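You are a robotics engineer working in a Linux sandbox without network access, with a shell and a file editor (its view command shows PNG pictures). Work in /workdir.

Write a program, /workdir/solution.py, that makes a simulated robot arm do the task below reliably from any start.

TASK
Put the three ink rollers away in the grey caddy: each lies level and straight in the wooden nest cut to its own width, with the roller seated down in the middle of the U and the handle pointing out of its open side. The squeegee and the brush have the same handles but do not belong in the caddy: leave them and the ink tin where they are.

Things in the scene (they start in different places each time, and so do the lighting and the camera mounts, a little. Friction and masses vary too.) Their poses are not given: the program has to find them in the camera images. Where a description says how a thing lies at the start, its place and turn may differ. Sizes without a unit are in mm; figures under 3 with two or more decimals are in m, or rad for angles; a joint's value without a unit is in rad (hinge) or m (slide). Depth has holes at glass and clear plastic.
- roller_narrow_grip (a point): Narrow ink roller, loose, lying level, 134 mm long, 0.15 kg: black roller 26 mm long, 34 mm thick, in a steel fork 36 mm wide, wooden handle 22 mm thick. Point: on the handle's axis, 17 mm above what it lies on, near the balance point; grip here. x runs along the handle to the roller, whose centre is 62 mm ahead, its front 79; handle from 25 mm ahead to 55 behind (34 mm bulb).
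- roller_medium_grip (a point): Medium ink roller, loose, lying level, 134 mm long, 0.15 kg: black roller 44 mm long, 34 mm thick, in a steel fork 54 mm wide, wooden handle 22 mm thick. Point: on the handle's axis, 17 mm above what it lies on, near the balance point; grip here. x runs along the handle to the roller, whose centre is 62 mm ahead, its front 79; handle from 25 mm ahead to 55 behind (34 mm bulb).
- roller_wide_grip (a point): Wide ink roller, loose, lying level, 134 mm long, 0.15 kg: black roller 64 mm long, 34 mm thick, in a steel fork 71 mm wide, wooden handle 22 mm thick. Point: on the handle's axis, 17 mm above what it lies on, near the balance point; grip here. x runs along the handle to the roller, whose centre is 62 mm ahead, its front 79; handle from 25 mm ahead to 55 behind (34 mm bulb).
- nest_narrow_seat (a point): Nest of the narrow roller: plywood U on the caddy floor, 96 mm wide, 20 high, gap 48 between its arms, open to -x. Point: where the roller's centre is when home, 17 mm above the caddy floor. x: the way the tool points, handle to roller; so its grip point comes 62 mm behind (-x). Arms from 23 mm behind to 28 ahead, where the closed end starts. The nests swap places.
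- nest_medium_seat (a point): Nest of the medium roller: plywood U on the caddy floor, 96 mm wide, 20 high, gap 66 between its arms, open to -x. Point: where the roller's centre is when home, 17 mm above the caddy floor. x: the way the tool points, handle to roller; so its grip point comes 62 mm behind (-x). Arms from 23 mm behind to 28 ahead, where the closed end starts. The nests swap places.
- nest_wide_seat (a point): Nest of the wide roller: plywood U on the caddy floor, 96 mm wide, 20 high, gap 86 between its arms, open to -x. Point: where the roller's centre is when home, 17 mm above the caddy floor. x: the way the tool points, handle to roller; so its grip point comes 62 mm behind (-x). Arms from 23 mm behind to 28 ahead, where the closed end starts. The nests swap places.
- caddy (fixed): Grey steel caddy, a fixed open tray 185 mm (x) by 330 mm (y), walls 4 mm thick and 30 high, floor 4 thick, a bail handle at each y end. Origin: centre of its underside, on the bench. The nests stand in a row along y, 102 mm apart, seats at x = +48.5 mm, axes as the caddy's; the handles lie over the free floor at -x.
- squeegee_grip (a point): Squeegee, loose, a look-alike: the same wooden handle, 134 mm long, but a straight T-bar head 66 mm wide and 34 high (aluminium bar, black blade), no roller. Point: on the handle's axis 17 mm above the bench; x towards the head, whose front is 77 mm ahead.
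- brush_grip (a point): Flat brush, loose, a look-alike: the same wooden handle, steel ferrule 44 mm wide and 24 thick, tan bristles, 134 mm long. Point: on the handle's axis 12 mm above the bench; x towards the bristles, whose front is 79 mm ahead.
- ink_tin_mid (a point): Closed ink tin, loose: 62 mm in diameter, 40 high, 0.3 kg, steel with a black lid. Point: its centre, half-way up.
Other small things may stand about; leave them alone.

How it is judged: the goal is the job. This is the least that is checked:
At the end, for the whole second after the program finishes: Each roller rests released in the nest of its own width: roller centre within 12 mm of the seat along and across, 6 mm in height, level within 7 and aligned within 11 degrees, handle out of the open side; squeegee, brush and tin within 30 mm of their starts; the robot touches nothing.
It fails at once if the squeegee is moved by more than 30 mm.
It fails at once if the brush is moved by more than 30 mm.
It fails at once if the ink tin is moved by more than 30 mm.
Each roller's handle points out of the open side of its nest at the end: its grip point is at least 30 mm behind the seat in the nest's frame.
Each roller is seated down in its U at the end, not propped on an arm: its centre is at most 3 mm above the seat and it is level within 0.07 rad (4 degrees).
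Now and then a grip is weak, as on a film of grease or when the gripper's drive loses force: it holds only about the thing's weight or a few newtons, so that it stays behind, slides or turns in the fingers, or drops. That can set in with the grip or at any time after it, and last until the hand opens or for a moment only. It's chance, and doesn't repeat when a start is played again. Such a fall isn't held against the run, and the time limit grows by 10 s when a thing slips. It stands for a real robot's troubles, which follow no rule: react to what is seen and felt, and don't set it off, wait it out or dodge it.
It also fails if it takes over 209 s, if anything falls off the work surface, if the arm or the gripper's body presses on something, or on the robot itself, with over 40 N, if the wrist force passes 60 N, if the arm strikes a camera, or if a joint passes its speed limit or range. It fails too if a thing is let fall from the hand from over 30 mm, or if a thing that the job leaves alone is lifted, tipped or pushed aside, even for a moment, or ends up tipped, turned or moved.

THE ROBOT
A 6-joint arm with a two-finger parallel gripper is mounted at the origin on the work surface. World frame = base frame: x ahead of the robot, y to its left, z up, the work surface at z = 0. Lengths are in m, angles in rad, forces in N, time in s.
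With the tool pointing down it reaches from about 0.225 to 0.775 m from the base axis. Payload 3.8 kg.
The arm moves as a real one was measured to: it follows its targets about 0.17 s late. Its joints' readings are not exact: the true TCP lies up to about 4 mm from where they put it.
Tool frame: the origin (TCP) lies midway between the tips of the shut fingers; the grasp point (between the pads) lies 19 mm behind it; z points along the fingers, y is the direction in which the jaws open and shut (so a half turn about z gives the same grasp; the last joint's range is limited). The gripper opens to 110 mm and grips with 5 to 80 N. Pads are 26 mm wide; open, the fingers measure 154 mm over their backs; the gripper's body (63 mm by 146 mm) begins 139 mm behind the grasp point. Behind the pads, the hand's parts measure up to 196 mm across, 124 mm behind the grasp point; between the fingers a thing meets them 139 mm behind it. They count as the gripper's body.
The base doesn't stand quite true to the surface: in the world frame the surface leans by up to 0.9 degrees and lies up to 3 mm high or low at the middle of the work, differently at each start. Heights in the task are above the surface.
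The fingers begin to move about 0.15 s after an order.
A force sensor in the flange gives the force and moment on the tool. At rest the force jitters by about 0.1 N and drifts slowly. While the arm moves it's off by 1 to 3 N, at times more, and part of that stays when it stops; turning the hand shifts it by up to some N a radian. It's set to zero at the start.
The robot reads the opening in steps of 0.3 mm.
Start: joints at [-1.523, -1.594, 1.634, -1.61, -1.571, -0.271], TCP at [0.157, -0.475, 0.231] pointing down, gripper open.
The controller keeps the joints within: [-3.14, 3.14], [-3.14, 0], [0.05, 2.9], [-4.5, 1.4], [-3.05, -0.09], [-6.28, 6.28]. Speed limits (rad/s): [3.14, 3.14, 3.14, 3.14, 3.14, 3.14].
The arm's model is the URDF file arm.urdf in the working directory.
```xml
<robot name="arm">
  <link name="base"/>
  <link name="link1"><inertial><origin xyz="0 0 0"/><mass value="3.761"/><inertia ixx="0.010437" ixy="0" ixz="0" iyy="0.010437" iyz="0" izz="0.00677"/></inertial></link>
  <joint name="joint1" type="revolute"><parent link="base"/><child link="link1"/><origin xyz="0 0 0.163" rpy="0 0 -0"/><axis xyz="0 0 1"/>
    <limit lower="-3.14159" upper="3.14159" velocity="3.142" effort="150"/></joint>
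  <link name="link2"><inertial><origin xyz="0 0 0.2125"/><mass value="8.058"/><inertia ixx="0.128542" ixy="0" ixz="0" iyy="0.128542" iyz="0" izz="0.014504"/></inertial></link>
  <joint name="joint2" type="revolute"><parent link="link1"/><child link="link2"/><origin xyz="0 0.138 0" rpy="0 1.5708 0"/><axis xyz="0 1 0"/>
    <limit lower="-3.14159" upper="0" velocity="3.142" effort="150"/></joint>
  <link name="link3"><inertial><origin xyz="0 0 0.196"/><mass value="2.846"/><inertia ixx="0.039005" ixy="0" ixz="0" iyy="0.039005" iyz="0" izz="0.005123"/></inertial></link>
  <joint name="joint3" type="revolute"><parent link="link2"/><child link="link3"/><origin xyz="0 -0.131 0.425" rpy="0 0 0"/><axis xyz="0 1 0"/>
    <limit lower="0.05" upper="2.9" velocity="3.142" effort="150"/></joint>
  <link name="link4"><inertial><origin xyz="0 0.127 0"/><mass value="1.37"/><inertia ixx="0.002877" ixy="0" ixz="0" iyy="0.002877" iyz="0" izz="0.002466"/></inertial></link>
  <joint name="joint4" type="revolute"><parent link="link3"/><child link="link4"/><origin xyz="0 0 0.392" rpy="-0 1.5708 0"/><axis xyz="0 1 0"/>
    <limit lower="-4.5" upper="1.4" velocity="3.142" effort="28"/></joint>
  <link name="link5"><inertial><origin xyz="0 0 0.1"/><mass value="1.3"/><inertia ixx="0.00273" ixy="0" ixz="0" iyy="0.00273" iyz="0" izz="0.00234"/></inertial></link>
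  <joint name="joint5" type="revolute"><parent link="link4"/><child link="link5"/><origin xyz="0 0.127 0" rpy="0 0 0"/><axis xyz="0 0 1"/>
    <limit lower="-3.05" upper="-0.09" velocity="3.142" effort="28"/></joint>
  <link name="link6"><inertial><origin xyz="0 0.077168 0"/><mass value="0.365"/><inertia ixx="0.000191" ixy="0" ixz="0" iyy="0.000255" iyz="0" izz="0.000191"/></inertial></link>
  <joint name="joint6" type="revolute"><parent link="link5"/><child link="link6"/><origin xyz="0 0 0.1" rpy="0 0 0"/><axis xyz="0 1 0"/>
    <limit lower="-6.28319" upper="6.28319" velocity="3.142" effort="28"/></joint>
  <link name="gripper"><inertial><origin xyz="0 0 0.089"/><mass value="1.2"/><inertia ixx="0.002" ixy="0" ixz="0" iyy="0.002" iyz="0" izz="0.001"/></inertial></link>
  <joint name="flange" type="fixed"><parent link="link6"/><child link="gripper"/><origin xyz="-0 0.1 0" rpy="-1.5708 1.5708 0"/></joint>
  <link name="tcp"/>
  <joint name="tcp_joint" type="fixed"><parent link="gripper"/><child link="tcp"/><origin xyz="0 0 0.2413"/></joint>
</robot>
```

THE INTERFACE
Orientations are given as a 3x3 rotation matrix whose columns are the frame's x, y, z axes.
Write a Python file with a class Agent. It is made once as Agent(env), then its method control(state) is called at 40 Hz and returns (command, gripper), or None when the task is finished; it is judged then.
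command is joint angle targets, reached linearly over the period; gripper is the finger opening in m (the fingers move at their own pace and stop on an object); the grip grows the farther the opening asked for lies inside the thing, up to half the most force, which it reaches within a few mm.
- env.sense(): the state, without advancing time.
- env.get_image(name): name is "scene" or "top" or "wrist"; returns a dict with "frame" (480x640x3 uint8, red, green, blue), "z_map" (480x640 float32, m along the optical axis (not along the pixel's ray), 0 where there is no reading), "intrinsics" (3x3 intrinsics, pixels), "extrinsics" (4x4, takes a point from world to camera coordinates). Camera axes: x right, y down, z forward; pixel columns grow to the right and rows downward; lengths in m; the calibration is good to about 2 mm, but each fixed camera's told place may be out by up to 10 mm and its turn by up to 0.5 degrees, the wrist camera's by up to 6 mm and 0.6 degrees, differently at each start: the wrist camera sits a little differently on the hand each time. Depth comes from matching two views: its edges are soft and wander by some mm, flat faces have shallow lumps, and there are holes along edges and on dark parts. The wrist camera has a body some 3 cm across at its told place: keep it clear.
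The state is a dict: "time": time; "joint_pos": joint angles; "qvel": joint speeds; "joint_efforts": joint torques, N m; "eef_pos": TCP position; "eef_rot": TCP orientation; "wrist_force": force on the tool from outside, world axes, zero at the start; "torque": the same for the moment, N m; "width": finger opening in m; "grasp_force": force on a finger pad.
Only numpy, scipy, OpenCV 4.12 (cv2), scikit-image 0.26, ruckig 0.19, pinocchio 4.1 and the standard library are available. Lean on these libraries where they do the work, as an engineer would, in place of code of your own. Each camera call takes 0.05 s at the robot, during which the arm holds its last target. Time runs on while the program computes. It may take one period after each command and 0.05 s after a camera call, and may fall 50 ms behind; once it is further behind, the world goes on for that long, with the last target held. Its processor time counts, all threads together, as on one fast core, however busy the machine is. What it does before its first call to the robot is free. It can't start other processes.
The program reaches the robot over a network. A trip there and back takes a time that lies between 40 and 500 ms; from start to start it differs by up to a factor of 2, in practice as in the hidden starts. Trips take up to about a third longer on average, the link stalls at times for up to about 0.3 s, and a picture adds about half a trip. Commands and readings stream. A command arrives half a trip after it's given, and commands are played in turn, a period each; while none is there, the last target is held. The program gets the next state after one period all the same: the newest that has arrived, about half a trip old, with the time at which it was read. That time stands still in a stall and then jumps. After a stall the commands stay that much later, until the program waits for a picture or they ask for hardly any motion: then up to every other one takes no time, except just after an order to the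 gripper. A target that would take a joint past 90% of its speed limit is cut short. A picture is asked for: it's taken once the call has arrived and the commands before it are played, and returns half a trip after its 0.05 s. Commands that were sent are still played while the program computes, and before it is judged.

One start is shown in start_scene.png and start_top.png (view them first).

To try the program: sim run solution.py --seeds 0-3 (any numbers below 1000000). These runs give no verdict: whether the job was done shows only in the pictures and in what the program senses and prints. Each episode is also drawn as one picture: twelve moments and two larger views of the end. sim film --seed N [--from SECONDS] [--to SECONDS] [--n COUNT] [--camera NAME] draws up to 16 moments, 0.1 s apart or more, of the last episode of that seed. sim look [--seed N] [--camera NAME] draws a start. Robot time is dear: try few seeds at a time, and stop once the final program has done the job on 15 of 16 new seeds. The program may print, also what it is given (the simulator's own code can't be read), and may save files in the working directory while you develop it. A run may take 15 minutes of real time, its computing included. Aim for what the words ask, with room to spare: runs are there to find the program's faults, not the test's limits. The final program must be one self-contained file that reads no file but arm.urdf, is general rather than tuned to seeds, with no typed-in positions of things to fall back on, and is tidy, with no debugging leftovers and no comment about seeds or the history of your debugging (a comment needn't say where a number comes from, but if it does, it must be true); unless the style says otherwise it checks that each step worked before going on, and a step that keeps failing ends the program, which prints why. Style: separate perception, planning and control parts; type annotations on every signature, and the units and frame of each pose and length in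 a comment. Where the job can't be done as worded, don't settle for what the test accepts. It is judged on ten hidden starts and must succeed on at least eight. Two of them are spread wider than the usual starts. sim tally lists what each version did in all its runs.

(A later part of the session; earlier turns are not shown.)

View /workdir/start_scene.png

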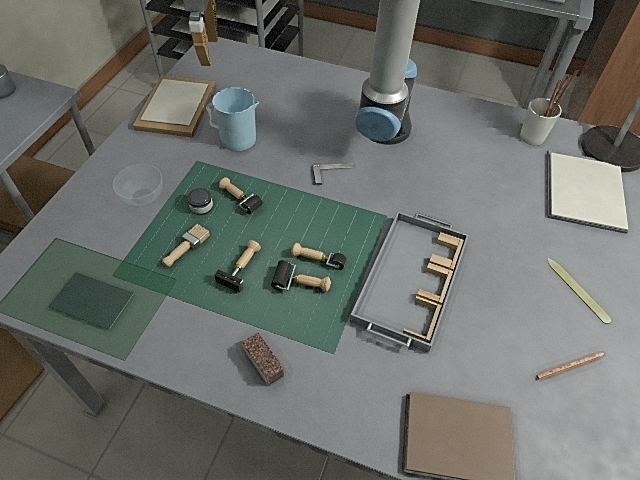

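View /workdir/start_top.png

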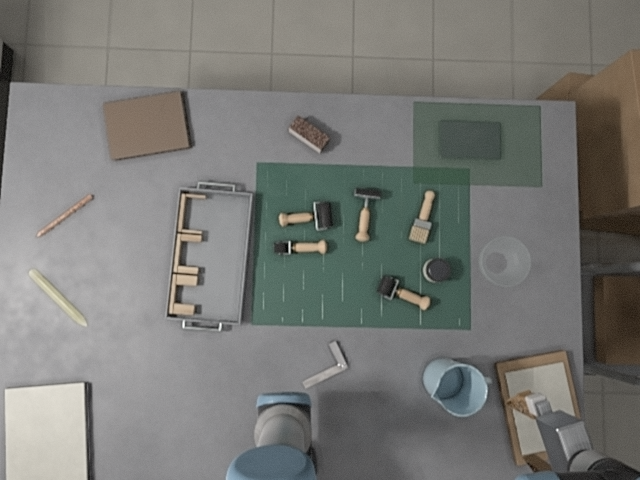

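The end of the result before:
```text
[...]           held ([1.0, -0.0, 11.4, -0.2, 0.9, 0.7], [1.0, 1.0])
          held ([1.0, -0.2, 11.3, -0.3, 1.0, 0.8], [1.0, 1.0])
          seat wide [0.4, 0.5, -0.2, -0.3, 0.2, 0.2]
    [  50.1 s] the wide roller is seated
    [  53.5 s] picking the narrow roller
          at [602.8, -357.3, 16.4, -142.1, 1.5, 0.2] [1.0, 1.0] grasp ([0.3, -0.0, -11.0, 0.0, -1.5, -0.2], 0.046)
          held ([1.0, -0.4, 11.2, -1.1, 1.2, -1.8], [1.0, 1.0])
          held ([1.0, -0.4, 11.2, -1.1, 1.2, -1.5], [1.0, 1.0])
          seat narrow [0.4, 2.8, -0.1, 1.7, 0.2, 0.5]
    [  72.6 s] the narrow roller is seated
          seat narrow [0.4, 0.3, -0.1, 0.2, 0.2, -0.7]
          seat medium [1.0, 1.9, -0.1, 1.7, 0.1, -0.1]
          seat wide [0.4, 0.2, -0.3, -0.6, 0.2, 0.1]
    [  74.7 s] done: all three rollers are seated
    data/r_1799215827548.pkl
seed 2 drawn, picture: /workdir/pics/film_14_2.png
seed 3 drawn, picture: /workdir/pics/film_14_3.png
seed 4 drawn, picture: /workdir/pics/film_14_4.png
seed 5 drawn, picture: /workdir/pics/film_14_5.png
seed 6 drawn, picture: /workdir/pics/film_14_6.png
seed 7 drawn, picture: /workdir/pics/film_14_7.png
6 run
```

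```bash
cd /workdir; cat > faultA.py <<'E'
    n=0; hold=0
    def fault(s,r):
        if s.hold>0:
            s.hold-=1; return r[0],0.03
        if hasattr(s,'caddy') and r[1]==0 and s.arm.state['width']>.01 and s.arm.hand[2,3]>.09 and s.n==len(s.seated) and s.n<3:
            x=to_local(s.caddy.pose,s.arm.hand[:3,3])[0]
            if x>[-.105,-.05,-.14][s.n]:
                s.n+=1; s.hold=16; print('      INJECT drop',round(x,3))
        return r
E
python3 mkdev.py faultA.py; sim run dev.py --seeds 8-9 | cut -c1-150
```

```text
seed 8: stopped at 209.01 s: out of time (209.01 s, 9.86 s of it while the program computed)
  peaks (forces smoothed over 0.04 s; joint_speed as a share of its limit): {'wrist_N': 2.52, 'joint_speed': 0.58}
  printed:
    [   6.8 s] nests: narrow, wide, medium
    [  13.9 s] no roller here
    [  17.9 s] picking the medium roller
          at [495.9, -236.8, 18.3, 150.5, -0.0, -0.2] [1.0, 1.0] grasp ([-0.0, 0.0, -11.0, 0.0, 0.0, 0.2], 0.046)
          held ([-0.2, -0.4, 11.1, -0.8, -0.1, -0.7], [1.0, 1.0])
          INJECT drop -0.104
    [  31.4 s] the medium roller has slipped out
          seat medium [-50.1, 29.2, 0.1, 20.4, 11.3, -0.3]
    [  36.0 s] picking the medium roller
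          at [365.1, 254.1, 34.1, 113.6, 11.2, -0.2] [1.0, 1.0] grasp ([0.0, 0.0, -11.0, -0.0, 0.0, 0.2], 0.046)
          held ([-0.5, -0.4, 10.6, -0.7, 0.0, -0.4], [1.0, 1.0])
          held ([-0.5, -0.5, 10.6, -0.7, -0.0, -0.4], [1.0, 1.0])
          seat medium [0.5, 0.1, -0.1, -0.1, 0.2, -0.4]
    [  53.4 s] the medium roller is seated
    [  57.3 s] picking the wide roller
          at [623.6, -253.3, 18.0, -106.7, 0.4, -0.6] [1.0, 1.0] grasp ([0.1, 0.1, -11.0, -0.0, -0.4, 0.6], 0.046)
          held ([0.8, -0.3, 11.2, -0.3, 0.4, -0.7], [1.0, 1.0])
          INJECT drop -0.047
    [  72.1 s] the wide roller has slipped out
          seat wide [-18.4, -0.4, -0.2, -10.4, 0.2, -0.1]
    [  74.5 s] picking the wide roller
          at [462.5, 288.3, 21.7, 82.8, 0.1, 0.1] [1.0, 1.0] grasp ([0.0, -0.0, -11.0, 0.0, -0.1, -0.1], 0.046)
          held ([-0.2, -0.2, 11.1, -0.4, 0.2, -0.0], [1.0, 1.0])
          held ([-0.3, -0.2, 11.1, -0.4, 0.2, 0.0], [1.0, 1.0])
          seat wide [0.1, 0.0, -0.2, 0.3, 0.2, -0.1]
    [  91.8 s] the wide roller is seated
    [  95.7 s] picking the narrow roller
          at [464.4, 40.2, 17.5, -74.0, 0.5, -0.3] [1.0, 1.0] grasp ([0.1, 0.1, -11.0, -0.0, -0.5, 0.3], 0.046)
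          held ([0.5, -0.3, 11.3, -1.2, 0.4, -1.2], [1.0, 1.0])
          INJECT drop -0.138
    [ 106.9 s] the narrow roller has slipped out
    [ 109.4 s] no roller here
    [ 113.0 s] no roller here
    [ 122.7 s] no roller here
    [ 122.7 s] searching the bench again
    [ 135.1 s] no roller here
    [ 141.0 s] no roller here
    [ 144.9 s] no roller here
    [ 153.0 s] no roller here
    [ 153.0 s] searching the bench again
    [ 167.0 s] no roller here
    [ 173.1 s] no roller here
    [ 177.0 s] no roller here
    [ 179.2 s] no roller here
    [ 179.2 s] searching the bench again
    [ 193.7 s] no roller here
    [ 199.8 s] no roller here
    [ 203.8 s] no roller here
    [ 207.5 s] no roller here
    [ 207.5 s] searching the bench again
seed 9: stopped at 142.80 s: the program stopped with an error, or used up its computing time (142.8 s, 6.76 s of it while the program computed)
  peaks (forces smoothed over 0.04 s; joint_speed as a share of its limit): {'wrist_N': 2.06, 'joint_speed': 0.54}
  printed:
    Traceback (most recent call last):
      File "/workdir/dev.py", line 1061, in control
        f='data/r_%d.pkl'%(_t.time()*1000); pickle.dump({'pics':s.env.pics,'log':s.log},open(f,'wb')); print(f)
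                                            ~~~~~~~~~~~^^^^^^^^^^^^^^^^^^^^^^^^^^^^^^^^^^^^^^^^^^^^^^
    OSError: [Errno 27] File too large
    [   5.9 s] nests: wide, narrow, medium
    [  10.2 s] picking the medium roller
          at [528.5, -12.8, 17.5, -118.0, -0.6, -1.0] [1.0, 1.0] grasp ([-0.1, 0.2, -11.0, 0.0, 0.6, 1.0], 0.046)
          held ([-0.5, -0.5, 10.8, 0.2, -0.6, -0.7], [1.0, 1.0])
          INJECT drop -0.104
    [  20.5 s] the medium roller has slipped out
    [  24.6 s] picking the medium roller
          at [496.3, 42.0, 26.3, 95.1, -10.9, -1.0] [1.0, 1.0] grasp ([-0.0, 0.2, -11.0, -0.0, 0.0, 1.0], 0.046)
          held ([-0.9, -0.5, 11.4, -0.3, -0.1, -0.4], [1.0, 1.0])
          held ([-1.0, -0.6, 11.3, -0.5, -0.1, -0.5], [1.0, 1.0])
          seat medium [0.8, 0.9, -0.2, -0.0, 0.1, -0.8]
    [  41.3 s] the medium roller is seated
    [  44.1 s] picking the wide roller
          at [680.5, -103.5, 17.2, 55.2, 0.1, -0.0] [1.0, 1.0] grasp ([0.0, 0.0, -11.0, -0.0, -0.1, 0.0], 0.046)
          held ([-0.8, -0.2, 10.7, -0.0, 0.2, 0.2], [1.0, 1.0])
          INJECT drop -0.048
    [  55.0 s] the wide roller has slipped out
          seat wide [-12.4, 1.0, -0.4, -1.2, 0.2, -0.2]
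    [  57.2 s] picking the wide roller
          at [677.4, 128.7, 19.9, 84.3, -0.0, 0.3] [1.0, 1.0] grasp ([-0.0, -0.1, -11.0, -0.0, 0.0, -0.3], 0.046)
          held ([-0.9, -0.4, 10.8, 0.2, -0.0, 0.4], [1.0, 1.0])
          held ([-0.9, -0.3, 10.8, 0.3, -0.0, 0.4], [1.0, 1.0])
          seat wide [0.9, -0.2, -0.3, -0.2, 0.2, -0.3]
    [  73.5 s] the wide roller is seated
    [  76.5 s] picking the narrow roller
          at [540.6, -257.2, 19.3, 76.6, 0.0, -0.3] [1.0, 1.0] grasp ([0.0, 0.1, -11.0, -0.0, -0.0, 0.3], 0.046)
          held ([-1.2, -0.8, 10.6, -0.8, -0.3, 0.6], [1.0, 1.0])
          INJECT drop -0.14
    [  88.4 s] the narrow roller has slipped out
    [  90.4 s] no roller here
    [  96.7 s] no roller here
    [ 104.8 s] no roller here
    [ 114.4 s] no roller here
    [ 114.4 s] searching the bench again
    [ 123.8 s] picking the narrow roller
          at [581.4, 34.1, 25.6, 81.9, -10.7, 0.3] [1.0, 1.0] grasp ([0.0, -0.1, -11.0, -0.0, 0.0, -0.3], 0.046)
          held ([-0.8, -0.7, 11.4, -1.2, -0.3, 0.2], [1.0, 1.0])
          held ([-0.8, -0.7, 11.4, -1.1, -0.3, 0.4], [1.0, 1.0])
          seat narrow [0.6, 1.8, -0.2, 0.6, 0.1, -1.5]
    [ 140.6 s] the narrow roller is seated
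          seat narrow [1.5, 2.1, -0.4, 1.0, 0.3, -1.5]
          seat medium [1.7, 0.3, -0.3, -0.1, 0.1, -0.2]
          seat wide [1.7, -0.3, -0.3, -0.2, 0.2, -0.2]
    [ 142.6 s] done: all three rollers are seated
seed 8 drawn, picture: /workdir/pics/film_16_8.png
seed 9 drawn, picture: /workdir/pics/film_16_9.png
2 run
```

View /workdir/pics/film_16_8.png

```bash
cd /workdir; sim film --seed 8 --from 105 --to 114 --n 12 --camera wrist; sim film --seed 9 --from 87 --to 97 --n 12 --camera wrist;  sim film --seed 8 --from 9 --to 15 --n 8 --camera wrist; wc -l solution.py; ls -la data | tail -4
```

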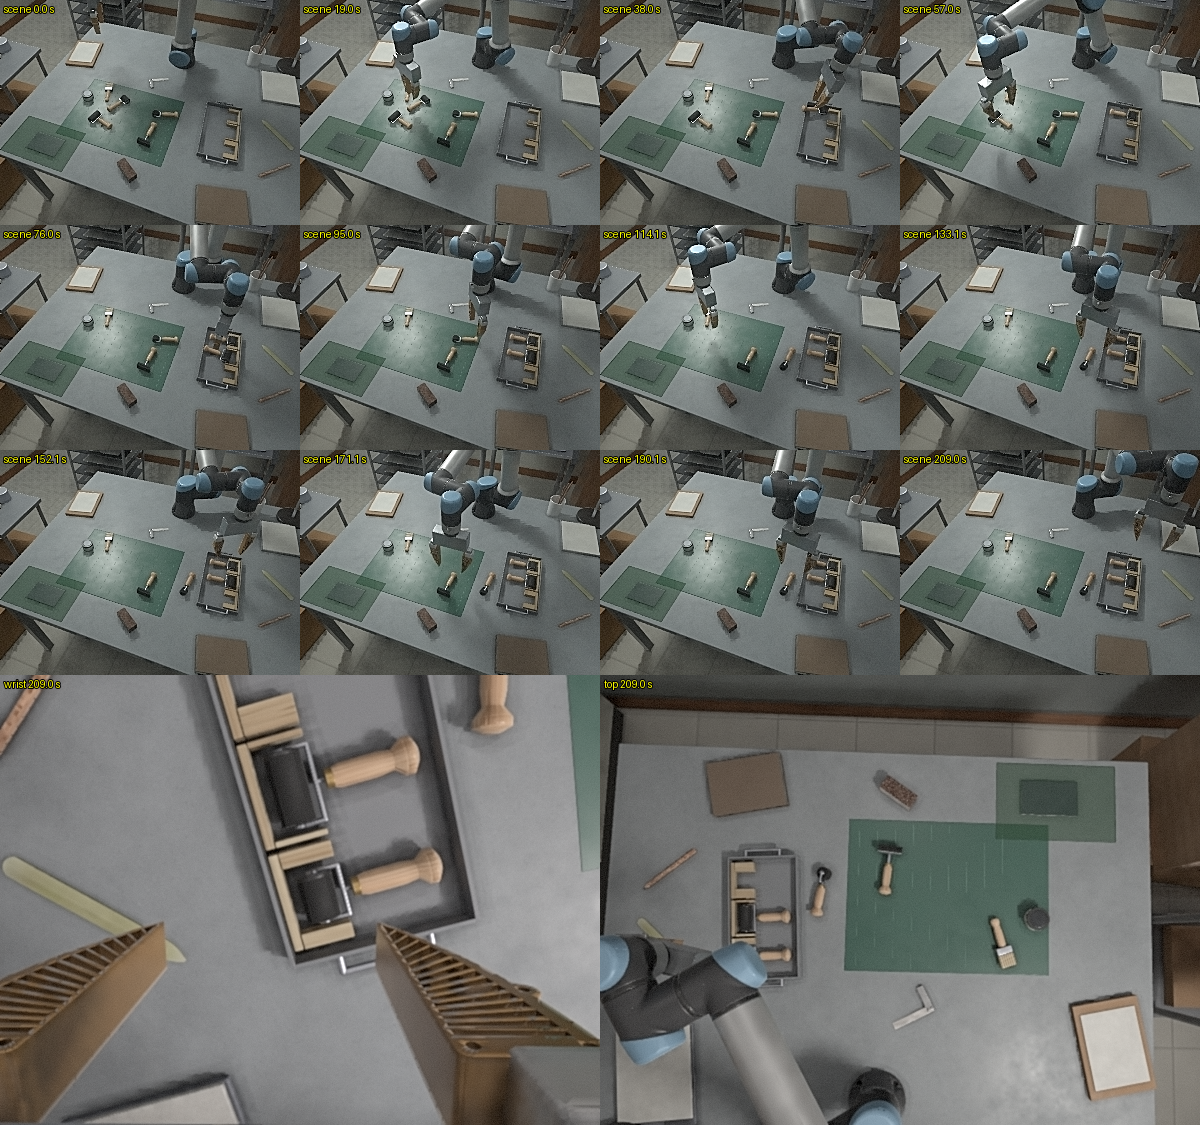

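```text
picture: /workdir/pics/part_0_8.png
picture: /workdir/pics/part_1_9.png
picture: /workdir/pics/part_2_8.png
1036 solution.py
-rw-r--r-- 1 agent agent 13391076 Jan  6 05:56 t_1799214996006.pkl
-rw-r--r-- 1 agent agent 13419370 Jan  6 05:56 t_1799214997494.pkl
-rw-r--r-- 1 agent agent 13437145 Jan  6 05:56 t_1799214999425.pkl
-rw-r--r-- 1 agent agent 13517430 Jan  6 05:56 t_1799215001581.pkl
```

View /workdir/pics/part_0_8.png

View /workdir/pics/part_1_9.png

View /workdir/pics/part_2_8.png

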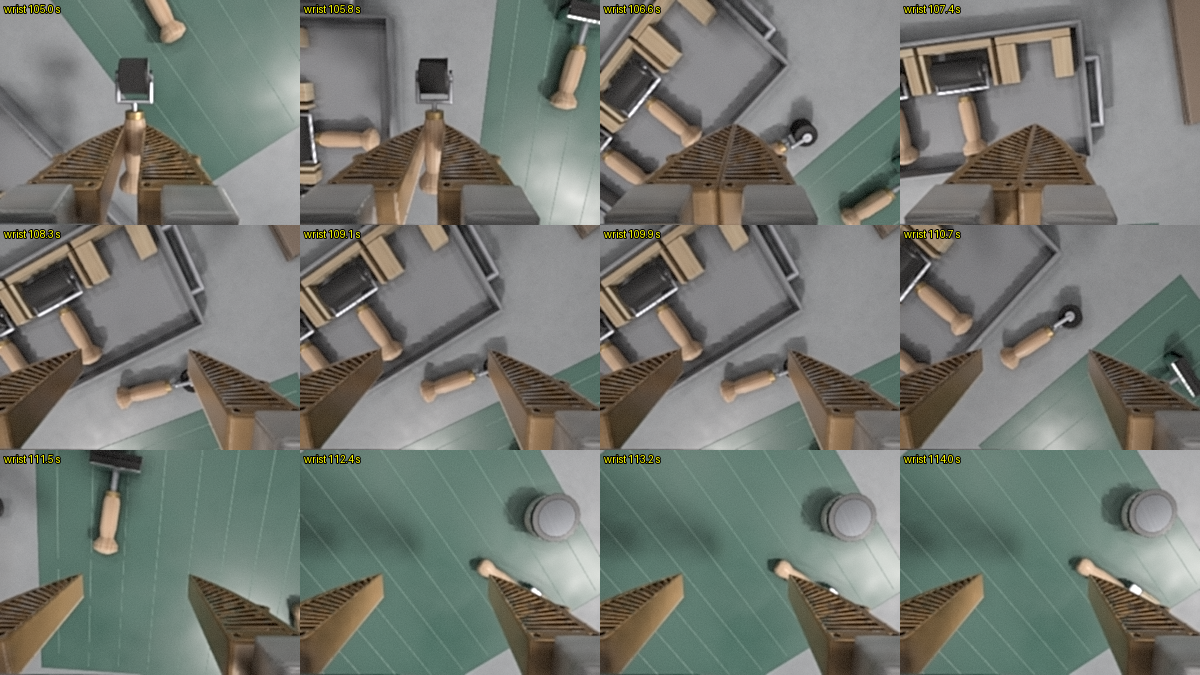

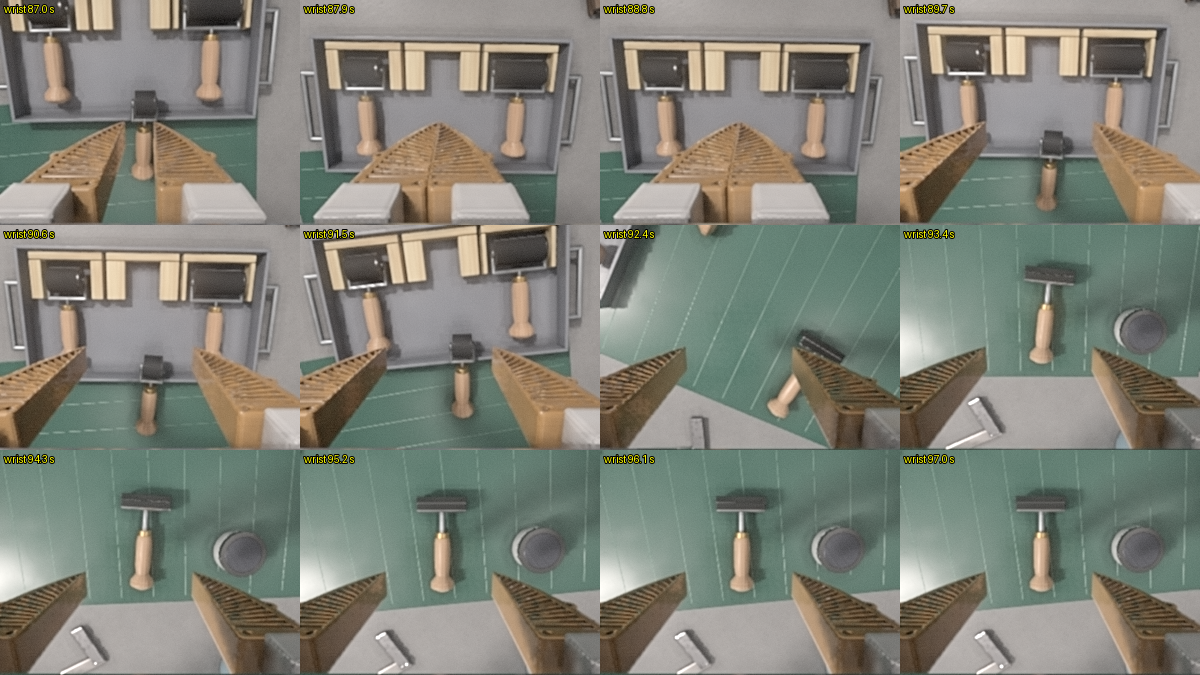

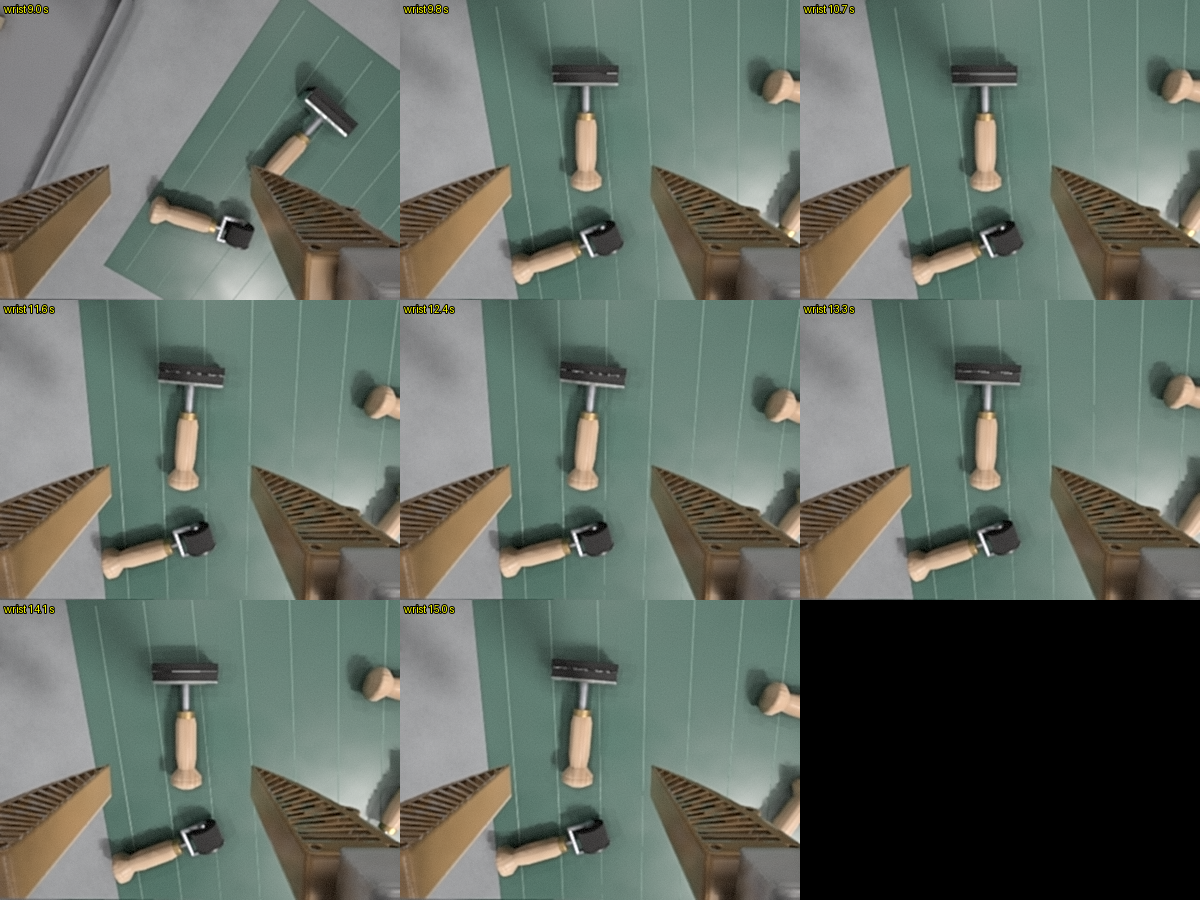

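```bash
cd /workdir; rm -f data/r_1799216*; cat solution.py > probe3.py; cat >> probe3.py <<'E'

class Agent(Agent):
    def _job(s):
        a=s.arm; a.opening=.03
        yield from a.move(pose((.5,0,.2),1.57),FREE)
        for roll,z0 in((0,.012),(.45,.020),(.7,.024)):
            h=pose((.42,.42,z0),1.57,0,roll)
            yield from a.move(at_height(h,.1),FREE); yield from a.move(h,NEAR); yield from a.wait(1.2)
            f0=a.state['wrist_force'][2];tr=[]
            def stop():
                tr.append((a.state['eef_pos'][2],a.state['wrist_force'][2]-f0)); return tr[-1][1]>3
            yield from a.move(at_height(h,-.01),Pace(.002,.1),stop); yield from a.wait_until(lambda:stop() and False,1.2)
            t=np.array(tr);k=t[:,1]>2.5;print(roll,np.polyfit(t[k,1],t[k,0],1),a.state['width'])
            yield from a.move(at_height(h,.1),NEAR)
E
sim run probe3.py --seeds 2
```

```text
seed 2: ran (40.36 s)
  peaks (forces smoothed over 0.04 s; joint_speed as a share of its limit): {'wrist_N': 18.86, 'joint_speed': 0.26}
  printed:
    0 [-5.57422348e-05  4.87879624e-03] 0.029992
    0.45 [-6.25218312e-05  1.28686846e-02] 0.029992
    0.7 [-5.22175142e-05  1.67213895e-02] 0.029992
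    [  38.4 s] done: all three rollers are seated
seed 2 drawn, picture: /workdir/pics/film_17_2.png
1 run
```

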